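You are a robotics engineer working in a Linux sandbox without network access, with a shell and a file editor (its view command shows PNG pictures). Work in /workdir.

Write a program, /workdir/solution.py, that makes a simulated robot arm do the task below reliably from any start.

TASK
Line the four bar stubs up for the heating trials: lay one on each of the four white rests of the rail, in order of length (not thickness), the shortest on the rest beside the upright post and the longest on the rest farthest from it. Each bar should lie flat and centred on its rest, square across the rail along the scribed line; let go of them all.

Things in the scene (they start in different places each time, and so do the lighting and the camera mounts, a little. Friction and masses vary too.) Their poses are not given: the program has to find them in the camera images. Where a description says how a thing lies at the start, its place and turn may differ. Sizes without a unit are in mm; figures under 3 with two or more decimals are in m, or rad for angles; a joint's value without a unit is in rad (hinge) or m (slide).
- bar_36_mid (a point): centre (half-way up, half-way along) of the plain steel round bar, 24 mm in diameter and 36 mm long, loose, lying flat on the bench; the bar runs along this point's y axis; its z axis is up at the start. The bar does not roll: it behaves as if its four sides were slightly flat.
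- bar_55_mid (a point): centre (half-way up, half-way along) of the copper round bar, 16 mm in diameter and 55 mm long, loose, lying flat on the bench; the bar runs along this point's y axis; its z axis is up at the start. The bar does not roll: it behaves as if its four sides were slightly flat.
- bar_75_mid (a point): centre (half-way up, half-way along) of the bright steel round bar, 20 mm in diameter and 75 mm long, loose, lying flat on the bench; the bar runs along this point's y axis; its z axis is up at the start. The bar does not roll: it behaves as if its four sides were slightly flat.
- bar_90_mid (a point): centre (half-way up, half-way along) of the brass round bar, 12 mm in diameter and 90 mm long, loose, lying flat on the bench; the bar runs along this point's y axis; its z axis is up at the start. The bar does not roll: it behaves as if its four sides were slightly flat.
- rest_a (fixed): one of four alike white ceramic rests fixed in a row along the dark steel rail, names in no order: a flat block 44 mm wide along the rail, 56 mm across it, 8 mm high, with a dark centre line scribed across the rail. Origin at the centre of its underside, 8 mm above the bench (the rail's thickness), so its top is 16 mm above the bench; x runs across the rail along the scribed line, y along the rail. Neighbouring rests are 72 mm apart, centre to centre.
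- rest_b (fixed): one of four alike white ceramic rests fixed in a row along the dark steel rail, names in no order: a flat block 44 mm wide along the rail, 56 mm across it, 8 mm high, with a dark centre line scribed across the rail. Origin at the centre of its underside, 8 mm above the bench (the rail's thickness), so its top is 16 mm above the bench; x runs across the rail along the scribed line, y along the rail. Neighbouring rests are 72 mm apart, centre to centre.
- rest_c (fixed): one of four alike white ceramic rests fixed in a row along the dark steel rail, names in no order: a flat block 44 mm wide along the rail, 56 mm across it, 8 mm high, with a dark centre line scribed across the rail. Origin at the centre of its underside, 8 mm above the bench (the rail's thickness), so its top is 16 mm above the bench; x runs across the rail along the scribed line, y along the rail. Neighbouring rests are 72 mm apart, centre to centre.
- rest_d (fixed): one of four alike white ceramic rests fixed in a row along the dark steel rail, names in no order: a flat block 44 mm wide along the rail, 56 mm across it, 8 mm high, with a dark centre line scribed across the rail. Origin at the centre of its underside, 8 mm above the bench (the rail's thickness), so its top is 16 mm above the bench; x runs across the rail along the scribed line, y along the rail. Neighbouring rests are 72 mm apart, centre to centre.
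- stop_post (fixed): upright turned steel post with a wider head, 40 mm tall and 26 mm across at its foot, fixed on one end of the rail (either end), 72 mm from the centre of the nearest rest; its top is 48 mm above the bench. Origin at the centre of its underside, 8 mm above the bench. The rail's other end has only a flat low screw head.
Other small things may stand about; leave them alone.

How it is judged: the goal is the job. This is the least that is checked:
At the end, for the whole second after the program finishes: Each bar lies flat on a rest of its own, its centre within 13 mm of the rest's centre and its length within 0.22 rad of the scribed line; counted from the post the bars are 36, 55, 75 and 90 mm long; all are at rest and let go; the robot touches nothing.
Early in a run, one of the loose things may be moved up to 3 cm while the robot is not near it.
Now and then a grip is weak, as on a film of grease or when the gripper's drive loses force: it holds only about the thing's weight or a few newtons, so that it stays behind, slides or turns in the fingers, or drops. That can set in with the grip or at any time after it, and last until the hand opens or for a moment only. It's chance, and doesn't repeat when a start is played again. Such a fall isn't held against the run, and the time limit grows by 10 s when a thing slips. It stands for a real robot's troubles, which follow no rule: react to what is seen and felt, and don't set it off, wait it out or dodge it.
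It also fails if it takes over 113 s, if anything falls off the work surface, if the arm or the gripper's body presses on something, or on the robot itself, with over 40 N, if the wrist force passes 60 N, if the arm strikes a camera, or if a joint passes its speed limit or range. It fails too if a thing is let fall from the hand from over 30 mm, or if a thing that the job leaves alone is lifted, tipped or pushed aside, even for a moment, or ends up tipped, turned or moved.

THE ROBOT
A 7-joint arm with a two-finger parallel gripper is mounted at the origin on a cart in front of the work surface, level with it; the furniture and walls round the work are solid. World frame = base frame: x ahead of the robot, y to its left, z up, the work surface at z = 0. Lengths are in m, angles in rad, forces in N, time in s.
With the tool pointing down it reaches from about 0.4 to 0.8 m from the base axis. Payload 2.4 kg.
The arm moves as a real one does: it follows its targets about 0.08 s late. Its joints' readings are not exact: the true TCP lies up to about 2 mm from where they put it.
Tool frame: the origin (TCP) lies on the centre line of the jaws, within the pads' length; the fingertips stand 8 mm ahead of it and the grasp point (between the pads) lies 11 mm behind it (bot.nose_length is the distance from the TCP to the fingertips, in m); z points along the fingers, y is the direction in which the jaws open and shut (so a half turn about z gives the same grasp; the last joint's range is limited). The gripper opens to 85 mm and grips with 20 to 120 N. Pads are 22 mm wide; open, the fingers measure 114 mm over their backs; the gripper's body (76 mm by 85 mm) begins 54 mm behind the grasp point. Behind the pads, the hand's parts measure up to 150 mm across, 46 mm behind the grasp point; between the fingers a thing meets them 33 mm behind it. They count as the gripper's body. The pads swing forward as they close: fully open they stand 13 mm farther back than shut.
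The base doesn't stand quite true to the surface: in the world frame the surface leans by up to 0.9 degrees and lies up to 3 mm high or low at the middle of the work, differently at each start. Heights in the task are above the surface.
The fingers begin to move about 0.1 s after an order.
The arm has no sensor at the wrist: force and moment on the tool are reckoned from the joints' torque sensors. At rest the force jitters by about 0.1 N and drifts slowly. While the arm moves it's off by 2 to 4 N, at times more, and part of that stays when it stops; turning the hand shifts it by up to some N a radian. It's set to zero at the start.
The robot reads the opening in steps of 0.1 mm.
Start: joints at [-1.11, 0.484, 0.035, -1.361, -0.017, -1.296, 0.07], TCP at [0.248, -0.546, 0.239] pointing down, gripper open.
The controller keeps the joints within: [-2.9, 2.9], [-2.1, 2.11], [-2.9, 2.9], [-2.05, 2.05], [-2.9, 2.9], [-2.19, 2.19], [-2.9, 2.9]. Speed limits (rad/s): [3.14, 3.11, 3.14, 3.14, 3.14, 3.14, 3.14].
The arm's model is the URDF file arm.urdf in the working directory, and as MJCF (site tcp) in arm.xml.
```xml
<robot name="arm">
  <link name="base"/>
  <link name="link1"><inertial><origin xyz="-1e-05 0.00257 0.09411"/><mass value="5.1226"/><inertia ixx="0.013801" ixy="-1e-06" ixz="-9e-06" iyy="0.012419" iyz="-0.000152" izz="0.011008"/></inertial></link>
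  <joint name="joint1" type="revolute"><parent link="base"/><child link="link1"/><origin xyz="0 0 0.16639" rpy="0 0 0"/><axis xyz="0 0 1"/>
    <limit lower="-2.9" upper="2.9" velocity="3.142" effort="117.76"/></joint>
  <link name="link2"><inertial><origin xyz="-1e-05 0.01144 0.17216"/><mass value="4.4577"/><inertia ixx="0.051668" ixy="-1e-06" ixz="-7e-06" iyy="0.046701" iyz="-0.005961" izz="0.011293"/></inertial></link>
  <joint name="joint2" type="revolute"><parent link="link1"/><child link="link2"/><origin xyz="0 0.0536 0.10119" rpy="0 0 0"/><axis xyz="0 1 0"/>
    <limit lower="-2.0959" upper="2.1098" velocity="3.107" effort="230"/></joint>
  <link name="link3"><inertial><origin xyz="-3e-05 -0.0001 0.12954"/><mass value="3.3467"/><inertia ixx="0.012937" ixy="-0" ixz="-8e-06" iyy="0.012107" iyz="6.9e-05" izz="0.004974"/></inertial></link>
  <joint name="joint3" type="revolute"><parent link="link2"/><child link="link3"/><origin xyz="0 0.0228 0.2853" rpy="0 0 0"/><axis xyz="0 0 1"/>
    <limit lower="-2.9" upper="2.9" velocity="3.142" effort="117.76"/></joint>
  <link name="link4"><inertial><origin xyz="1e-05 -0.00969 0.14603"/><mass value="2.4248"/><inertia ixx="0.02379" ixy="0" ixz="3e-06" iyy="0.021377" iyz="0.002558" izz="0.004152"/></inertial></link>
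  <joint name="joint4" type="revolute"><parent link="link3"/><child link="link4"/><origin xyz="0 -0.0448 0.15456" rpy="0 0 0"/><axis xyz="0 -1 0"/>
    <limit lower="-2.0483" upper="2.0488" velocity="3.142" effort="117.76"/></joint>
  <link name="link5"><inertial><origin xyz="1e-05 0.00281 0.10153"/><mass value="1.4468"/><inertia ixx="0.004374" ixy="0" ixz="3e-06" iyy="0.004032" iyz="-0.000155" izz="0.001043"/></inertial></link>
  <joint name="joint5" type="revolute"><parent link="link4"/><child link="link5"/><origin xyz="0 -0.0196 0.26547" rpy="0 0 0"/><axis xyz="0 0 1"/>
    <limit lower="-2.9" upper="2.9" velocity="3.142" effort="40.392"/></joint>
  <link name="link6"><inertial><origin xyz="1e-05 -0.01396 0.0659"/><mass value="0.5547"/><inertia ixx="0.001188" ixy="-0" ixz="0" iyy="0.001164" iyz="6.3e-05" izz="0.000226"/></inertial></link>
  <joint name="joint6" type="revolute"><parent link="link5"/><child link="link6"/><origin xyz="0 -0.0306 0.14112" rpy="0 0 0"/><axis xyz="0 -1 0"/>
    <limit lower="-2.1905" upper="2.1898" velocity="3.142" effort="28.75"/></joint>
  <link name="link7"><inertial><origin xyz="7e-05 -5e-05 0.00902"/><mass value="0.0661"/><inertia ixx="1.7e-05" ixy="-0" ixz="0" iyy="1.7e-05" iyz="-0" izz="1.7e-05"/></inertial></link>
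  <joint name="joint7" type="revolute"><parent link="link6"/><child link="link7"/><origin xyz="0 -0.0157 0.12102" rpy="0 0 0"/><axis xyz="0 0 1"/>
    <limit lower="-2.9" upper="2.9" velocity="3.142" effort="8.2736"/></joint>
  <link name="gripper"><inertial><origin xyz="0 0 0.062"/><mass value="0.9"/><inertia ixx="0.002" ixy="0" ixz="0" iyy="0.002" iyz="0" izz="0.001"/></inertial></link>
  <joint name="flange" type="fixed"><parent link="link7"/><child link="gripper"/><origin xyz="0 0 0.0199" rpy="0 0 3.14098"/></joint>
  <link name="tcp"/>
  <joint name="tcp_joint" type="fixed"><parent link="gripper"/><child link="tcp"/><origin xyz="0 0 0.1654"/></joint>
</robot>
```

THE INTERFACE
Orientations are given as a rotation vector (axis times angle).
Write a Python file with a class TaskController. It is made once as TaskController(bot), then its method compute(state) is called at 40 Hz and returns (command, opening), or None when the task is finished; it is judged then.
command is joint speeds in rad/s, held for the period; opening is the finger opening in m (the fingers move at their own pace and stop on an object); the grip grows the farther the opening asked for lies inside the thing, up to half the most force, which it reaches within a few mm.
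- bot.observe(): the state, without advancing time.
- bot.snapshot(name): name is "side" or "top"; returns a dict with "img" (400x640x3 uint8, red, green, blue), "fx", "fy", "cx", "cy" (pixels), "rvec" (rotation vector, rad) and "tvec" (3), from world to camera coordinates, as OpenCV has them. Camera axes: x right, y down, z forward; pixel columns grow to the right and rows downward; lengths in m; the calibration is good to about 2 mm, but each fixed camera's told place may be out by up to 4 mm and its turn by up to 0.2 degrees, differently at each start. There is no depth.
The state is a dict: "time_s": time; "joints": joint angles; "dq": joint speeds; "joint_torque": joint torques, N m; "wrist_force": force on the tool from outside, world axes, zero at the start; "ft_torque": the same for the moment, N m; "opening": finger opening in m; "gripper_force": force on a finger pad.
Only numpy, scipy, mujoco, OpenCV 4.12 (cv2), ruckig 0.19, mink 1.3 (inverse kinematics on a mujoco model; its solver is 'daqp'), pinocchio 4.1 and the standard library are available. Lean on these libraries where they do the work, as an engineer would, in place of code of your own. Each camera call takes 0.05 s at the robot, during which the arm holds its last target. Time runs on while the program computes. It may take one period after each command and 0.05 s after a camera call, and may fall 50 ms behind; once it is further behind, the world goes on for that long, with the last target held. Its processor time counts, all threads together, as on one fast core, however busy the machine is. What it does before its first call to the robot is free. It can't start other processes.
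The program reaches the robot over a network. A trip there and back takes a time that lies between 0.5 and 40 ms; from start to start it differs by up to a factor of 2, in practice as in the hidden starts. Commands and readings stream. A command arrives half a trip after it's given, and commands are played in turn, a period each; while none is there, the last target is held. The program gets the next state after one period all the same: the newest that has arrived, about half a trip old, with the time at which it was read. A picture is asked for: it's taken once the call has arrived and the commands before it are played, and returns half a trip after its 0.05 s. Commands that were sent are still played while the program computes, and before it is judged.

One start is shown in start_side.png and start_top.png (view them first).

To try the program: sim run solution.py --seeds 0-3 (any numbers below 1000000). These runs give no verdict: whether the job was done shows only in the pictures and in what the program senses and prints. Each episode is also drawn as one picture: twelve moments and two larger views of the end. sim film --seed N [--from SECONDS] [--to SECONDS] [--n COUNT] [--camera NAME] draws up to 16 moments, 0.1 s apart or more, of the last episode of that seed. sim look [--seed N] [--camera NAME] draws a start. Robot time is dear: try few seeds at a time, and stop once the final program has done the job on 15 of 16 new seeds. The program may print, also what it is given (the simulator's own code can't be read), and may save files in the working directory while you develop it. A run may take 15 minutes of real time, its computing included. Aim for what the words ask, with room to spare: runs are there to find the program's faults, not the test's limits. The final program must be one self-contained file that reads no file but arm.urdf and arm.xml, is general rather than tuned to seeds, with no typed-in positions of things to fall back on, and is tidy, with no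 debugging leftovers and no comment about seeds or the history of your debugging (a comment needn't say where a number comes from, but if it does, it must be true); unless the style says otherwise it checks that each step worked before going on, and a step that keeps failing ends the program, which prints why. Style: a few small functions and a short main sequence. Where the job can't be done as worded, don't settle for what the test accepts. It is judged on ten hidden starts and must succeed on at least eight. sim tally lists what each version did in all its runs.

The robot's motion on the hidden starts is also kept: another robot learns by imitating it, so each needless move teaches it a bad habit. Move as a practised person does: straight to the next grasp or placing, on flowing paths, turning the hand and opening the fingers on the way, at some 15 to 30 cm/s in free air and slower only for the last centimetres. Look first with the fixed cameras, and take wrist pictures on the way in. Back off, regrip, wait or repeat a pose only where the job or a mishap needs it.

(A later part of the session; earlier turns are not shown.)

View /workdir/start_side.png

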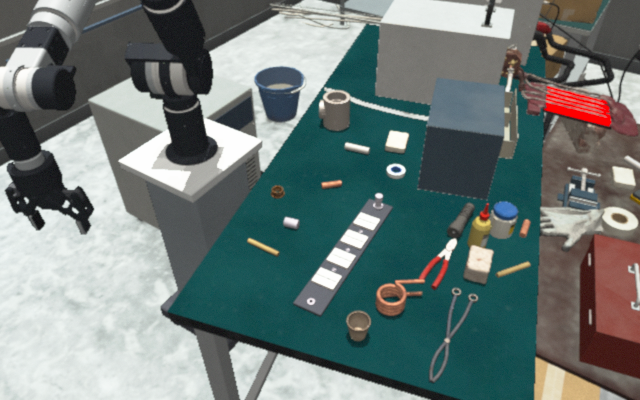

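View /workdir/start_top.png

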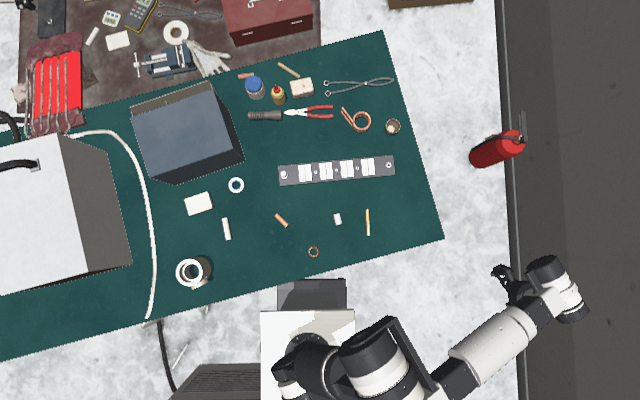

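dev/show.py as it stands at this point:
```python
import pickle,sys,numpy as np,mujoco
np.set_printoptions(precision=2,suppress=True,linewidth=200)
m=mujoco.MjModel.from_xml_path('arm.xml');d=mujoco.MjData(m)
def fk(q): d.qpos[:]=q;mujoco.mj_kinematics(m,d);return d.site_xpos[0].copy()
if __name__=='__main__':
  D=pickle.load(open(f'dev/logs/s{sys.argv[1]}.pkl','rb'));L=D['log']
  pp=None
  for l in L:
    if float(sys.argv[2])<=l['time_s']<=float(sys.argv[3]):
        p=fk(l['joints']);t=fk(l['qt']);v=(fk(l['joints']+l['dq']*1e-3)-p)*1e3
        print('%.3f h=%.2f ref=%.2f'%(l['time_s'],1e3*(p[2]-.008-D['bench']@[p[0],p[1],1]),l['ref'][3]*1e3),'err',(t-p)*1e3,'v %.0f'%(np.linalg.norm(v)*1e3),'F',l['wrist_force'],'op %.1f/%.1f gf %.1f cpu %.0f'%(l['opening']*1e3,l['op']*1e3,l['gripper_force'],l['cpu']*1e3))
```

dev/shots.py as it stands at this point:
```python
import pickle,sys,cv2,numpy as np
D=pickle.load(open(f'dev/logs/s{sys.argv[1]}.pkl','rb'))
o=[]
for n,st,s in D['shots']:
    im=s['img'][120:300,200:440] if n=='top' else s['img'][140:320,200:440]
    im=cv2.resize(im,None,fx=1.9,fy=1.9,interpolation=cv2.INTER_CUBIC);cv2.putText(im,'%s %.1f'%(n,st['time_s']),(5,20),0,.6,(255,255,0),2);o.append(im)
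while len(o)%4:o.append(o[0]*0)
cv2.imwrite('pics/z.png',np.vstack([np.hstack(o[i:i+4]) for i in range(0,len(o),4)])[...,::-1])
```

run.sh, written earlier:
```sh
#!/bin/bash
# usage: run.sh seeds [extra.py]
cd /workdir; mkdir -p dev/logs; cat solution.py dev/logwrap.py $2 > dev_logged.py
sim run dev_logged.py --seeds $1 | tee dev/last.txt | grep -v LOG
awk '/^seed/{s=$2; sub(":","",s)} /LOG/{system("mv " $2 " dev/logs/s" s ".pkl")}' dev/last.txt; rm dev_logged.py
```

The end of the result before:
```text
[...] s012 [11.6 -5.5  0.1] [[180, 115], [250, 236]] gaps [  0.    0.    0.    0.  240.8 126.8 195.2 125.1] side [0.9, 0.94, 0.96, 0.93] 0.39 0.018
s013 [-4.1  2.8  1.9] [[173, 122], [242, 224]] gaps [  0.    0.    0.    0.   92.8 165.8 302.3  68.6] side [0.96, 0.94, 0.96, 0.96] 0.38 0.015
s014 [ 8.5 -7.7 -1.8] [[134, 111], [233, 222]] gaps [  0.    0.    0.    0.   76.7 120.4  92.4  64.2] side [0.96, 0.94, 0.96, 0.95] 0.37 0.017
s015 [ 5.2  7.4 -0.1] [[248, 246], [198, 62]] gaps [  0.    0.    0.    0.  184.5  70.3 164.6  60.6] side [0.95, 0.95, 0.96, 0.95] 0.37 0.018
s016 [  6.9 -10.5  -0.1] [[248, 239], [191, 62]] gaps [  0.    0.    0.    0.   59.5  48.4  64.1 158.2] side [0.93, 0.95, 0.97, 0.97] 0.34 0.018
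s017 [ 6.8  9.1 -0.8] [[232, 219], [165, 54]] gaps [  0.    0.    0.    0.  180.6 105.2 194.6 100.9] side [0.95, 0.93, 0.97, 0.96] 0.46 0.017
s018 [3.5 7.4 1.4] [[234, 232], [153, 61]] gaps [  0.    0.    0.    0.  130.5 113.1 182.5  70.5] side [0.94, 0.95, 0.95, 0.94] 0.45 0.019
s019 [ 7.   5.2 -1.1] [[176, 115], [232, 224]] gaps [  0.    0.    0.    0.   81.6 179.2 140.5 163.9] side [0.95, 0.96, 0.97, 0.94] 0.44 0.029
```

```bash
cd /workdir; dev/run.sh 1-4
```

```text
seed 1: ran (28.22 s, 0.15 s of it while the program computed)
  peaks (forces smoothed over 0.04 s; joint_speed as a share of its limit): {'wrist_N': 15.83, 'joint_speed': 0.44}
  printed:
      lower 1.62-3.60 goal -12.4 slow 3.9 contact True at -0.5 (+setback 1.8) doubt 5.7 op 38.1 gf 4
      lower 5.15-6.80 goal 13.1 slow 20.1 contact True at 16.9 (+setback 0.0) doubt 2.7 op 13.4 gf 62
      lower 7.90-9.56 goal 3.0 slow 3.0 contact False at 3.7 (+setback 1.3) doubt 1.7 op 34.0 gf 0
      lower 10.95-12.40 goal 14.5 slow 21.5 contact True at 19.6 (+setback 0.0) doubt 2.8 op 8.8 gf 60
      lower 13.57-15.02 goal 5.0 slow 5.0 contact False at 5.7 (+setback 1.1) doubt 3.0 op 32.5 gf 0
      lower 16.50-18.20 goal 16.5 slow 23.5 contact True at 20.0 (+setback 0.1) doubt 2.7 op 17.4 gf 60
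      lower 19.77-21.51 goal 6.0 slow 6.0 contact False at 6.7 (+setback 2.9) doubt 3.3 op 46.0 gf 0
      lower 23.75-25.55 goal 17.5 slow 24.5 contact True at 20.5 (+setback 0.4) doubt 2.8 op 22.7 gf 61
    Done: the bars lie on their rests, off centre by 7, 6, 4, 5 mm.
seed 2: ran (28.62 s, 0.12 s of it while the program computed)
  peaks (forces smoothed over 0.04 s; joint_speed as a share of its limit): {'wrist_N': 13.38, 'joint_speed': 0.67}
  printed:
      lower 1.43-2.53 goal 6.0 slow 6.0 contact False at 6.7 (+setback 2.9) doubt 5.7 op 46.0 gf 0
      lower 4.48-6.16 goal 17.5 slow 24.5 contact True at 20.7 (+setback 0.3) doubt 5.3 op 22.5 gf 62
      lower 7.41-9.55 goal -12.3 slow 2.7 contact True at -3.0 (+setback 2.3) doubt 5.0 op 42.0 gf 2
      lower 10.94-12.39 goal 13.4 slow 19.5 contact True at 17.2 (+setback 0.1) doubt 2.1 op 17.6 gf 63
      lower 14.44-15.57 goal 4.0 slow 4.0 contact False at 4.6 (+setback 1.7) doubt 2.2 op 37.9 gf 0
      lower 17.51-18.88 goal 16.0 slow 22.0 contact True at 20.1 (+setback 0.0) doubt 2.0 op 13.2 gf 61
      lower 20.96-22.10 goal 3.0 slow 3.0 contact False at 3.6 (+setback 1.3) doubt 2.4 op 34.0 gf 0
      lower 24.76-25.98 goal 14.7 slow 21.3 contact True at 20.4 (+setback 0.0) doubt 2.3 op 8.6 gf 60
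    Done: the bars lie on their rests, off centre by 6, 2, 7, 2 mm.
seed 3: ran (35.28 s, 0.18 s of it while the program computed)
  peaks (forces smoothed over 0.04 s; joint_speed as a share of its limit): {'wrist_N': 14.07, 'joint_speed': 0.67}
  printed:
      lower 1.85-4.46 goal -11.7 slow 4.2 contact True at -4.7 (+setback 1.3) doubt 5.4 op 34.0 gf 4
      lower 6.01-7.81 goal 12.8 slow 19.8 contact True at 15.2 (+setback 0.0) doubt 3.0 op 10.8 gf 11
      lower 8.88-9.99 goal 4.0 slow 4.0 contact False at 4.6 (+setback 1.7) doubt 1.9 op 37.9 gf 0
      lower 11.41-12.23 goal 15.5 slow 22.5 contact True at 24.2 (+setback 0.0) doubt 2.9 op 12.8 gf 65
      lower 13.58-14.70 goal 5.0 slow 5.0 contact False at 5.5 (+setback 2.3) doubt 2.5 op 42.0 gf 0
      lower 16.41-18.16 goal 16.5 slow 23.5 contact True at 18.9 (+setback 0.1) doubt 2.9 op 18.1 gf 36
      lower 19.93-21.02 goal 6.0 slow 6.0 contact False at 6.7 (+setback 2.9) doubt 3.1 op 46.0 gf 0
      lower 22.58-24.18 goal 17.5 slow 24.5 contact True at 20.8 (+setback 0.4) doubt 3.0 op 22.7 gf 62
    The 36 mm bar isn't seen seated on its rest.
      lower 28.59-30.04 goal 14.0 slow 19.0 contact True at 16.3 (+setback 1.3) doubt 3.0 op 34.0 gf 2
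      lower 30.59-32.62 goal 22.6 slow 29.6 contact False at 23.2 (+setback 0.4) doubt 3.0 op 22.8 gf 61
    Done: the bars lie on their rests, off centre by 8, 4, 2, 2 mm.
seed 4: ran (45.64 s, 0.23 s of it while the program computed)
  peaks (forces smoothed over 0.04 s; joint_speed as a share of its limit): {'wrist_N': 14.41, 'joint_speed': 0.52}
  printed:
      lower 1.70-3.16 goal -12.5 slow 4.0 contact True at 3.0 (+setback 1.8) doubt 5.7 op 38.1 gf 3
      lower 4.43-6.21 goal 13.4 slow 20.2 contact True at 16.7 (+setback 0.0) doubt 2.4 op 13.4 gf 63
      lower 7.81-9.32 goal 3.0 slow 3.0 contact False at 3.7 (+setback 1.3) doubt 2.3 op 34.0 gf 0
    The 90 mm bar slipped out of the hand.
      lower 11.97-13.79 goal -8.7 slow 1.1 contact True at -2.5 (+setback 1.3) doubt 2.4 op 34.0 gf 3
      lower 14.97-16.87 goal 13.1 slow 19.2 contact True at 15.1 (+setback 0.0) doubt 2.1 op 10.4 gf 21
      lower 20.16-21.61 goal 6.0 slow 6.0 contact False at 6.7 (+setback 2.9) doubt 2.1 op 46.0 gf 0
      lower 23.97-25.27 goal 18.3 slow 23.7 contact True at 22.9 (+setback 0.4) doubt 1.7 op 23.4 gf 25
      lower 27.77-37.83 goal 5.0 slow 5.0 contact False at 5.7 (+setback 2.3) doubt 2.4 op 42.0 gf 0
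      lower 40.02-41.32 goal 17.2 slow 22.8 contact True at 22.0 (+setback 0.1) doubt 1.8 op 17.3 gf 61
    The 75 mm bar isn't seen seated on its rest.
    Done: the bars lie on their rests, off centre by 7, 3, 1, 1 mm.
seed 1 drawn, picture: /workdir/pics/film_26_1.png
seed 2 drawn, picture: /workdir/pics/film_26_2.png
seed 3 drawn, picture: /workdir/pics/film_26_3.png
seed 4 drawn, picture: /workdir/pics/film_26_4.png
4 run
```

View /workdir/pics/film_26_3.png

```bash
cd /workdir; python dev/show.py 4 27.5 30 | awk 'NR%3==0'; python dev/show.py 4 37.6 37.8; echo;  python dev/show.py 1 7.8 9.9 | awk 'NR%2==0'; echo; python dev/show.py 3 10 12.4 | awk 'NR%2==0'; python dev/shots.py 3
```

View /workdir/pics/z.png

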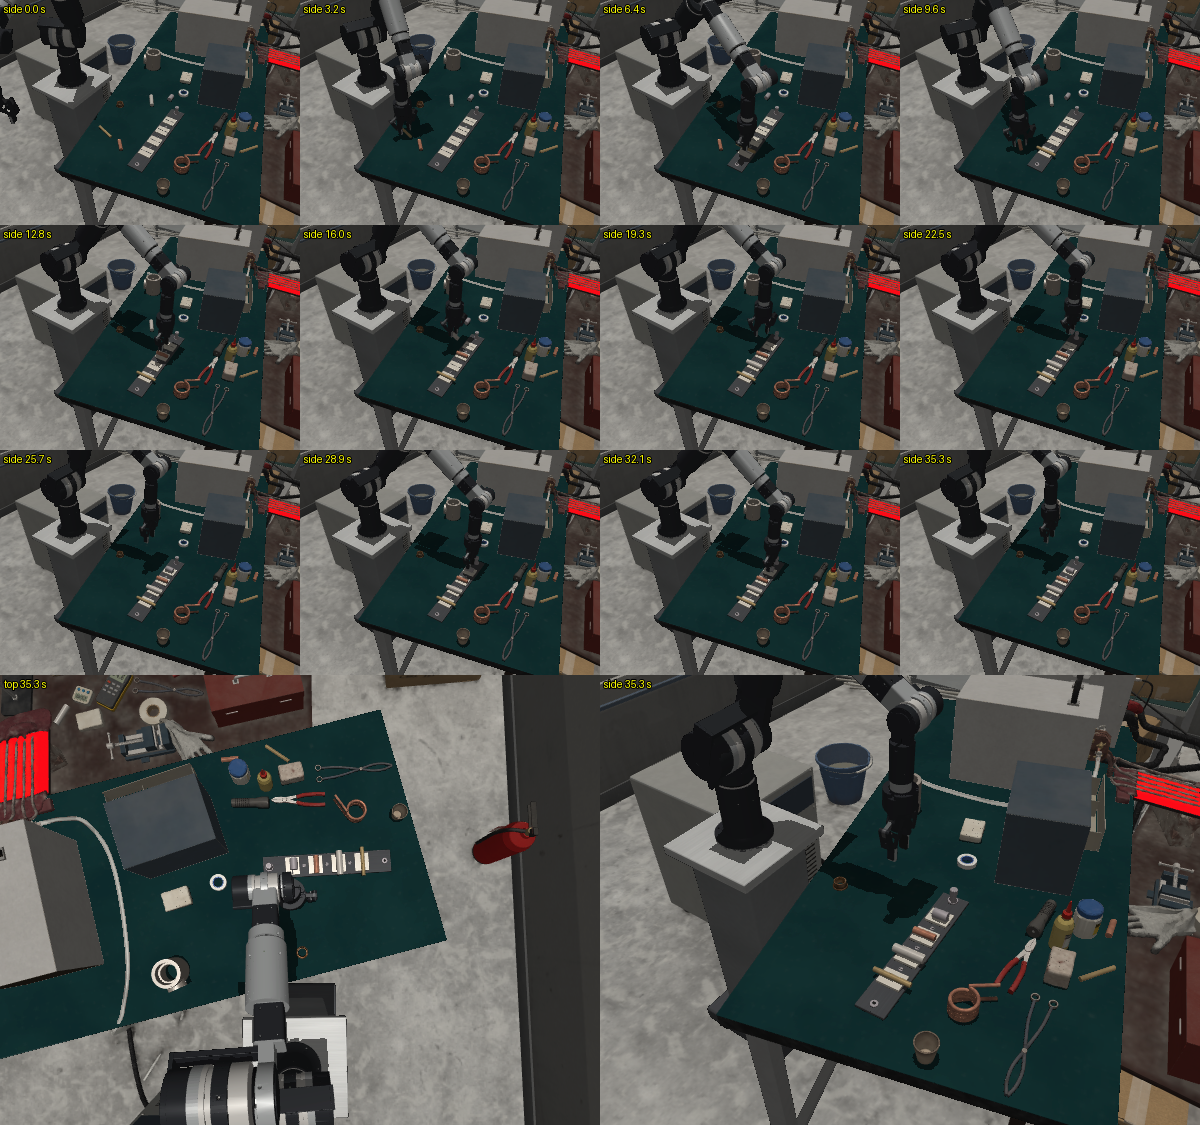

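```text
27.567 h=85.31 ref=83.66 err [-9.46 25.37 -1.65] v 271 F [ 4.39 -1.27  0.76] op 42.0/42.0 gf 0.0 cpu 0
27.642 h=85.31 ref=83.66 err [-8.42 22.46 -1.65] v 264 F [ 3.2  -0.76  0.76] op 42.0/42.0 gf 0.0 cpu 1
27.717 h=85.30 ref=83.66 err [-6.25 16.28 -1.64] v 224 F [ 4.91 -1.48 -0.69] op 42.0/42.0 gf 0.0 cpu 0
27.850 h=85.30 ref=81.22 err [-0.99  3.1  -4.08] v 56 F [3.57 0.26 0.53] op 42.0/42.0 gf 0.0 cpu 0
27.925 h=84.74 ref=71.47 err [ -1.26   2.45 -13.26] v 53 F [ 2.76 -1.19  1.74] op 42.0/42.0 gf 0.0 cpu 0
28.000 h=79.41 ref=56.59 err [ -2.75  -0.79 -22.82] v 133 F [ 3.13 -1.53  2.59] op 42.0/42.0 gf 0.0 cpu 0
28.075 h=66.32 ref=41.59 err [ -2.91  -1.53 -24.72] v 209 F [ 2.77 -0.66 -0.62] op 42.0/42.0 gf 0.0 cpu 1
28.150 h=50.07 ref=28.88 err [ -1.79  -0.98 -21.18] v 216 F [ 3.42 -0.69 -1.76] op 42.0/42.0 gf 0.0 cpu 0
28.225 h=34.92 ref=21.08 err [ -0.87  -0.56 -13.84] v 178 F [ 4.69 -2.13 -2.05] op 42.0/42.0 gf 0.0 cpu 0
28.300 h=24.22 ref=16.29 err [-0.19 -0.26 -7.93] v 108 F [ 3.66 -1.58 -1.29] op 42.0/42.0 gf 0.0 cpu 0
28.375 h=18.21 ref=13.34 err [-0.31 -0.4  -4.87] v 56 F [ 4.32 -1.99  0.98] op 42.0/42.0 gf 0.0 cpu 0
28.450 h=15.12 ref=11.53 err [-0.75 -0.67 -3.59] v 30 F [ 4.13 -2.32  1.08] op 42.0/42.0 gf 0.0 cpu 0
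28.525 h=13.37 ref=10.42 err [-1.03 -0.85 -2.95] v 19 F [ 4.25 -2.81  1.14] op 42.0/42.0 gf 0.0 cpu 1
28.600 h=12.21 ref=9.74 err [-1.09 -0.92 -2.46] v 14 F [ 3.79 -2.93  1.3 ] op 42.0/42.0 gf 0.0 cpu 0
28.675 h=11.35 ref=9.28 err [-1.04 -0.91 -2.07] v 9 F [ 3.77 -2.54  1.21] op 42.0/42.0 gf 0.0 cpu 0
28.750 h=10.71 ref=8.83 err [-0.96 -0.88 -1.88] v 10 F [ 3.87 -2.32  1.14] op 42.0/42.0 gf 0.0 cpu 1
28.825 h=10.15 ref=8.66 err [-0.89 -0.85 -1.49] v 7 F [ 3.66 -2.33  1.05] op 42.0/42.0 gf 0.0 cpu 2
28.900 h=9.69 ref=8.66 err [-0.84 -0.61 -1.03] v 5 F [ 3.43 -2.44  0.9 ] op 42.0/42.0 gf 0.0 cpu 0
28.975 h=9.53 ref=8.66 err [-0.78 -0.45 -0.87] v 2 F [ 3.11 -2.2   1.04] op 42.0/42.0 gf 0.0 cpu 0
29.050 h=9.50 ref=8.66 err [-0.77 -0.45 -0.85] v 1 F [ 3.26 -2.02  1.11] op 42.0/42.0 gf 0.0 cpu 0
29.125 h=9.49 ref=8.66 err [-0.76 -0.45 -0.83] v 1 F [ 3.29 -1.85  1.09] op 42.0/42.0 gf 0.0 cpu 0
29.200 h=9.46 ref=8.66 err [-0.75 -0.44 -0.81] v 0 F [ 3.24 -1.94  0.99] op 42.0/42.0 gf 0.0 cpu 0
29.275 h=9.44 ref=8.66 err [-0.74 -0.44 -0.78] v 2 F [ 3.27 -1.95  0.86] op 42.0/42.0 gf 0.0 cpu 0
29.350 h=9.41 ref=8.66 err [-0.73 -0.43 -0.76] v 1 F [ 3.2  -1.94  0.9 ] op 42.0/42.0 gf 0.0 cpu 0
29.425 h=9.40 ref=8.66 err [-0.72 -0.43 -0.74] v 1 F [ 3.25 -1.97  0.84] op 42.0/42.0 gf 0.0 cpu 0
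29.500 h=9.39 ref=8.66 err [-0.72 -0.43 -0.74] v 1 F [ 3.18 -1.94  0.87] op 42.0/42.0 gf 0.0 cpu 0
29.575 h=9.39 ref=8.66 err [-0.73 -0.38 -0.73] v 0 F [ 3.1  -2.09  0.81] op 42.0/42.0 gf 0.0 cpu 0
29.650 h=9.39 ref=8.66 err [-0.76 -0.3  -0.73] v 1 F [ 3.01 -1.96  0.64] op 42.0/42.0 gf 0.0 cpu 0
29.725 h=9.38 ref=8.66 err [-0.78 -0.27 -0.73] v 1 F [ 3.04 -2.02  0.52] op 42.0/42.0 gf 0.0 cpu 0
29.800 h=9.38 ref=8.66 err [-0.78 -0.25 -0.72] v 0 F [ 3.01 -2.    0.47] op 42.0/42.0 gf 0.0 cpu 0
29.875 h=9.38 ref=8.66 err [-0.79 -0.25 -0.73] v 1 F [ 3.04 -2.1   0.47] op 42.0/42.0 gf 0.0 cpu 1
29.950 h=9.38 ref=8.66 err [-0.79 -0.25 -0.73] v 2 F [ 2.99 -2.09  0.49] op 42.0/42.0 gf 0.0 cpu 0
37.600 h=9.38 ref=8.66 err [-0.79 -0.25 -0.72] v 2 F [ 2.92 -1.9   0.12] op 42.0/42.0 gf 0.0 cpu 0
37.625 h=9.38 ref=8.66 err [-0.79 -0.25 -0.73] v 0 F [ 2.98 -1.95  0.2 ] op 42.0/42.0 gf 0.0 cpu 0
37.650 h=9.38 ref=8.66 err [-0.79 -0.25 -0.73] v 2 F [ 2.96 -1.94  0.22] op 42.0/42.0 gf 0.0 cpu 0
37.675 h=9.38 ref=8.66 err [-0.79 -0.24 -0.73] v 1 F [ 2.93 -1.93  0.15] op 42.0/42.0 gf 0.0 cpu 0
37.700 h=9.38 ref=8.66 err [-0.79 -0.25 -0.72] v 0 F [ 2.94 -1.89  0.19] op 42.0/42.0 gf 0.0 cpu 2
37.725 h=9.38 ref=8.66 err [-0.79 -0.25 -0.72] v 1 F [ 2.92 -1.9   0.17] op 42.0/42.0 gf 0.0 cpu 0
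37.750 h=9.38 ref=8.66 err [-0.79 -0.25 -0.73] v 1 F [ 2.96 -1.95  0.16] op 42.0/42.0 gf 0.0 cpu 1
37.775 h=9.38 ref=8.66 err [-0.79 -0.25 -0.73] v 1 F [ 2.97 -1.96  0.18] op 42.0/42.0 gf 0.0 cpu 0
37.800 h=9.38 ref=8.66 err [-0.79 -0.25 -0.73] v 1 F [ 2.94 -1.91  0.18] op 42.0/42.0 gf 0.0 cpu 1

7.825 h=81.54 ref=80.55 err [-21.13  -5.01  -0.98] v 244 F [1.73 5.49 0.45] op 34.0/34.0 gf 0.0 cpu 0
7.875 h=81.98 ref=80.84 err [-16.08  -3.54  -1.14] v 208 F [ 3.07  4.37 -0.53] op 34.0/34.0 gf 0.0 cpu 0
7.983 h=82.86 ref=78.69 err [-4.17  0.38 -4.16] v 77 F [2.69 2.38 1.47] op 34.0/34.0 gf 0.0 cpu 2
8.033 h=82.81 ref=73.28 err [-4.69  0.78 -9.52] v 11 F [3.78 2.7  1.36] op 34.0/34.0 gf 0.0 cpu 0
8.083 h=81.40 ref=64.63 err [ -5.31   0.17 -16.77] v 56 F [3.74 4.   2.42] op 34.0/34.0 gf 0.0 cpu 0
8.133 h=76.90 ref=54.63 err [ -4.49   0.3  -22.27] v 129 F [3.71 4.04 2.89] op 34.0/34.0 gf 0.0 cpu 0
8.183 h=68.91 ref=44.63 err [ -3.48   0.63 -24.28] v 189 F [3.15 3.23 2.19] op 34.0/34.0 gf 0.0 cpu 0
8.233 h=58.71 ref=34.63 err [ -2.79   0.47 -24.08] v 215 F [2.33 5.16 0.23] op 34.0/34.0 gf 0.0 cpu 0
8.283 h=47.90 ref=26.08 err [ -2.26   0.18 -21.81] v 216 F [1.44 2.96 1.03] op 34.0/34.0 gf 0.0 cpu 0
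8.333 h=37.37 ref=19.91 err [ -1.86  -0.03 -17.45] v 203 F [3.5  2.91 0.05] op 34.0/34.0 gf 0.0 cpu 1
8.383 h=28.06 ref=15.45 err [ -1.32  -0.23 -12.6 ] v 166 F [2.25 3.83 0.05] op 34.0/34.0 gf 0.0 cpu 1
8.433 h=20.87 ref=12.23 err [-0.82 -0.39 -8.63] v 121 F [ 1.99  3.98 -1.89] op 34.0/34.0 gf 0.0 cpu 2
8.483 h=15.87 ref=9.90 err [-0.7  -0.49 -5.97] v 80 F [ 2.21  4.06 -0.03] op 34.0/34.0 gf 0.0 cpu 0
8.533 h=12.62 ref=8.22 err [-0.88 -0.52 -4.4 ] v 52 F [ 1.58  4.08 -0.13] op 34.0/34.0 gf 0.0 cpu 0
8.583 h=10.55 ref=7.01 err [-1.19 -0.53 -3.54] v 34 F [1.9  3.72 0.08] op 34.0/34.0 gf 0.0 cpu 0
8.633 h=9.17 ref=6.13 err [-1.46 -0.53 -3.04] v 23 F [1.62 4.27 0.7 ] op 34.0/34.0 gf 0.0 cpu 0
8.683 h=8.18 ref=5.50 err [-1.62 -0.54 -2.69] v 17 F [1.74 3.73 0.51] op 34.0/34.0 gf 0.0 cpu 1
8.733 h=7.42 ref=5.04 err [-1.69 -0.56 -2.38] v 14 F [1.83 3.89 0.41] op 34.0/34.0 gf 0.0 cpu 0
8.783 h=6.81 ref=4.71 err [-1.67 -0.57 -2.11] v 12 F [1.9  4.52 0.42] op 34.0/34.0 gf 0.0 cpu 1
8.833 h=6.33 ref=4.41 err [-1.56 -0.44 -1.92] v 9 F [1.48 4.06 0.73] op 34.0/34.0 gf 0.0 cpu 1
8.883 h=5.94 ref=4.11 err [-1.44 -0.3  -1.83] v 8 F [1.52 4.12 1.  ] op 34.0/34.0 gf 0.0 cpu 1
8.933 h=5.58 ref=3.84 err [-1.32 -0.16 -1.73] v 8 F [1.42 4.04 0.8 ] op 34.0/34.0 gf 0.0 cpu 0
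8.983 h=5.22 ref=3.84 err [-1.23 -0.04 -1.37] v 7 F [1.39 4.28 0.57] op 34.0/34.0 gf 0.0 cpu 1
9.033 h=4.89 ref=3.84 err [-1.11  0.02 -1.05] v 6 F [1.59 4.03 0.4 ] op 34.0/34.0 gf 0.0 cpu 0
9.083 h=4.71 ref=3.84 err [-0.99  0.06 -0.86] v 3 F [1.88 3.86 0.49] op 34.0/34.0 gf 0.0 cpu 1
9.133 h=4.64 ref=3.84 err [-0.93  0.1  -0.8 ] v 2 F [1.72 3.74 0.63] op 34.0/34.0 gf 0.0 cpu 0
9.183 h=4.63 ref=3.84 err [-0.92  0.14 -0.79] v 2 F [1.84 3.7  0.64] op 34.0/34.0 gf 0.0 cpu 0
9.233 h=4.63 ref=3.84 err [-0.91  0.16 -0.79] v 1 F [1.81 3.79 0.76] op 34.0/34.0 gf 0.0 cpu 1
9.283 h=4.62 ref=3.84 err [-0.9   0.18 -0.78] v 1 F [1.75 3.88 0.68] op 34.0/34.0 gf 0.0 cpu 0
9.333 h=4.60 ref=3.84 err [-0.88  0.18 -0.76] v 1 F [1.75 3.91 0.75] op 34.0/34.0 gf 0.0 cpu 0
9.383 h=4.59 ref=3.84 err [-0.87  0.19 -0.74] v 2 F [1.67 3.85 0.71] op 34.0/34.0 gf 0.0 cpu 1
9.433 h=4.57 ref=3.84 err [-0.86  0.19 -0.72] v 1 F [1.75 3.83 0.67] op 34.0/34.0 gf 0.0 cpu 1
9.483 h=4.55 ref=3.84 err [-0.85  0.19 -0.71] v 1 F [1.79 3.8  0.67] op 34.0/34.0 gf 0.0 cpu 0
9.533 h=4.54 ref=3.84 err [-0.84  0.19 -0.7 ] v 1 F [1.74 3.81 0.71] op 34.0/34.0 gf 0.0 cpu 0
9.583 h=4.53 ref=3.84 err [-0.84  0.19 -0.69] v 1 F [1.74 3.85 0.73] op 34.0/2.0 gf 0.0 cpu 0
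9.633 h=4.53 ref=3.84 err [-0.83  0.2  -0.69] v 0 F [1.81 3.87 0.72] op 34.0/2.0 gf 0.0 cpu 0
9.750 h=4.52 ref=3.84 err [-0.83  0.2  -0.68] v 1 F [1.77 3.88 0.77] op 23.2/2.0 gf 0.0 cpu 0
9.800 h=4.52 ref=3.84 err [-0.81  0.22 -0.68] v 1 F [1.62 3.53 0.8 ] op 15.7/2.0 gf 0.0 cpu 0
9.850 h=4.66 ref=4.66 err [-0.89  0.25 -0.01] v 12 F [-0.21  4.86 15.96] op 8.8/2.0 gf 58.1 cpu 0
9.900 h=4.66 ref=8.72 err [-0.93  0.28  4.06] v 1 F [ 1.58  5.74 14.81] op 8.8/2.0 gf 61.4 cpu 0

10.042 h=1.62 ref=1.31 err [-0.17  0.11 -0.31] v 3 F [-0.72  0.08 -0.75] op 37.9/6.0 gf 0.0 cpu 0
10.092 h=1.51 ref=1.31 err [-0.11  0.1  -0.19] v 2 F [-0.73  0.05 -0.9 ] op 37.9/6.0 gf 0.0 cpu 32
10.208 h=1.46 ref=1.31 err [-0.12  0.02 -0.15] v 1 F [-0.67 -0.1  -0.83] op 23.5/6.0 gf 0.0 cpu 0
10.258 h=1.45 ref=1.31 err [-0.11  0.01 -0.14] v 2 F [-0.65 -0.22 -0.84] op 15.9/6.0 gf 0.0 cpu 1
10.308 h=1.63 ref=3.75 err [-0.27  0.11  2.12] v 2 F [-1.15  0.89 13.89] op 13.1/6.0 gf 63.1 cpu 0
10.358 h=1.67 ref=9.44 err [-0.28  0.11  7.76] v 3 F [-0.37 -0.29  5.89] op 13.1/6.0 gf 62.1 cpu 0
10.408 h=2.54 ref=18.37 err [ 0.32 -0.17 15.84] v 50 F [-0.38  0.43 -3.24] op 13.1/6.0 gf 61.1 cpu 1
10.458 h=6.11 ref=28.37 err [ 2.08 -0.85 22.27] v 115 F [-3.1  -0.15 -3.44] op 13.1/6.0 gf 61.0 cpu 0
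10.508 h=13.55 ref=38.37 err [ 3.62 -0.89 24.82] v 183 F [-2.44  0.18 -2.38] op 13.1/6.0 gf 61.0 cpu 1
10.558 h=23.77 ref=48.37 err [ 4.78  0.77 24.61] v 221 F [-1.16  0.56 -3.37] op 14.6/6.0 gf 18.0 cpu 0
10.608 h=34.86 ref=56.59 err [ 7.15  4.52 21.73] v 223 F [-1.02 -0.3  -2.89] op 14.7/6.0 gf 11.1 cpu 1
10.658 h=45.64 ref=62.52 err [10.58  9.54 16.89] v 213 F [-0.62 -0.98 -3.08] op 14.7/6.0 gf 10.0 cpu 1
10.708 h=54.97 ref=66.81 err [13.36 14.99 11.84] v 200 F [-1.1  -2.41 -2.74] op 14.8/6.0 gf 9.8 cpu 0
10.758 h=62.02 ref=69.91 err [14.66 20.04  7.9 ] v 201 F [-1.43 -1.59 -2.33] op 14.8/6.0 gf 9.8 cpu 0
10.808 h=66.78 ref=72.15 err [14.9  23.77  5.37] v 225 F [-1.3  -2.2  -2.13] op 14.8/6.0 gf 9.8 cpu 0
10.858 h=69.92 ref=73.77 err [14.83 25.71  3.85] v 248 F [-0.54 -0.55 -1.47] op 14.8/6.0 gf 9.7 cpu 1
10.908 h=72.44 ref=74.94 err [14.72 26.19  2.5 ] v 264 F [-1.83 -0.14 -1.35] op 14.8/6.0 gf 9.8 cpu 0
10.958 h=74.25 ref=75.78 err [14.68 25.97  1.53] v 269 F [-1.62  0.23 -3.42] op 14.8/6.0 gf 9.8 cpu 1
11.008 h=75.48 ref=76.39 err [14.68 25.64  0.91] v 266 F [-0.06 -0.95 -3.22] op 14.8/6.0 gf 9.8 cpu 1
11.058 h=76.32 ref=76.83 err [14.67 25.4   0.51] v 264 F [-2.08 -0.51 -1.26] op 14.8/6.0 gf 9.8 cpu 0
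11.108 h=76.89 ref=77.15 err [14.65 25.26  0.26] v 261 F [-1.24 -0.63 -2.67] op 14.8/6.0 gf 9.8 cpu 0
11.158 h=77.28 ref=77.45 err [14.64 25.2   0.17] v 261 F [-1.85 -0.61 -2.92] op 14.8/6.0 gf 9.8 cpu 1
11.208 h=77.56 ref=77.75 err [14.63 25.15  0.19] v 260 F [-1.65 -1.17 -2.27] op 14.8/6.0 gf 9.8 cpu 0
11.258 h=77.80 ref=77.98 err [14.64 24.69  0.18] v 261 F [-2.94 -0.04 -4.13] op 14.8/6.0 gf 9.8 cpu 0
11.308 h=78.05 ref=77.98 err [14.62 23.1  -0.07] v 259 F [-1.7  -1.14 -3.88] op 14.8/6.0 gf 9.8 cpu 1
11.358 h=78.27 ref=77.98 err [14.24 19.95 -0.29] v 249 F [-2.85  0.46 -2.27] op 14.8/6.0 gf 9.8 cpu 0
11.408 h=78.38 ref=77.17 err [12.79 15.52 -1.21] v 226 F [-2.81 -0.05 -2.87] op 14.8/6.0 gf 9.8 cpu 1
11.458 h=78.36 ref=73.10 err [ 9.79 10.54 -5.25] v 188 F [-2.42  0.85 -3.42] op 14.8/6.0 gf 9.8 cpu 0
11.508 h=77.60 ref=65.79 err [  5.46   5.92 -11.81] v 149 F [-1.84  0.57 -2.43] op 14.8/6.0 gf 9.8 cpu 0
11.558 h=74.58 ref=55.92 err [  1.8    2.48 -18.66] v 123 F [-1.88  0.21 -1.34] op 14.8/6.0 gf 9.8 cpu 0
11.608 h=68.15 ref=46.35 err [ -0.44   0.73 -21.79] v 165 F [-2.54  0.78 -1.82] op 14.8/6.0 gf 9.8 cpu 1
11.658 h=58.98 ref=39.17 err [ -1.43   0.41 -19.81] v 203 F [-1.81 -0.33 -2.09] op 14.8/6.0 gf 9.8 cpu 0
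11.708 h=48.78 ref=33.98 err [ -0.72   0.43 -14.79] v 199 F [-2.93 -0.88 -2.92] op 14.8/6.0 gf 9.7 cpu 1
11.758 h=39.86 ref=30.24 err [ 0.57  0.33 -9.63] v 157 F [-2.52 -1.05 -3.78] op 14.8/6.0 gf 9.4 cpu 0
11.808 h=33.38 ref=27.53 err [ 1.31  0.25 -5.85] v 105 F [-3.11 -0.88 -4.15] op 12.8/6.0 gf 64.0 cpu 0
11.858 h=29.29 ref=25.57 err [ 1.28  0.3  -3.71] v 62 F [-2.69 -0.56 -3.98] op 12.8/6.0 gf 64.0 cpu 0
11.908 h=26.90 ref=24.16 err [ 0.79  0.29 -2.74] v 38 F [-1.91 -0.14 -4.21] op 12.8/6.0 gf 64.0 cpu 0
11.958 h=25.48 ref=23.14 err [ 0.27  0.35 -2.34] v 24 F [-1.49  0.19 -3.37] op 12.8/6.0 gf 64.0 cpu 0
12.008 h=24.54 ref=22.40 err [-0.09  0.37 -2.14] v 18 F [-1.98 -0.   -3.31] op 12.8/6.0 gf 64.0 cpu 0
12.058 h=23.80 ref=21.87 err [-0.27  0.37 -1.93] v 14 F [-2.19 -0.2  -3.13] op 12.8/6.0 gf 64.0 cpu 0
12.108 h=23.17 ref=21.48 err [-0.32  0.39 -1.69] v 12 F [-1.84 -0.22 -3.21] op 12.8/6.0 gf 64.0 cpu 0
12.158 h=22.63 ref=21.18 err [-0.31  0.38 -1.45] v 10 F [-1.84 -0.06 -3.59] op 12.8/6.0 gf 64.0 cpu 0
12.208 h=22.25 ref=20.88 err [-0.34  0.39 -1.37] v 5 F [-1.93  0.08 -0.5 ] op 12.8/6.0 gf 64.4 cpu 0
12.258 h=22.09 ref=22.15 err [-0.4   0.39  0.06] v 2 F [-1.91  0.02  1.63] op 12.8/38.0 gf 64.7 cpu 1
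12.308 h=22.08 ref=22.15 err [-0.4   0.4   0.08] v 2 F [-1.99  0.08  1.78] op 12.8/38.0 gf 64.7 cpu 1
12.358 h=22.04 ref=22.15 err [-0.37  0.4   0.12] v 5 F [-2.36 -0.21 -0.18] op 14.3/38.0 gf 25.6 cpu 1
```

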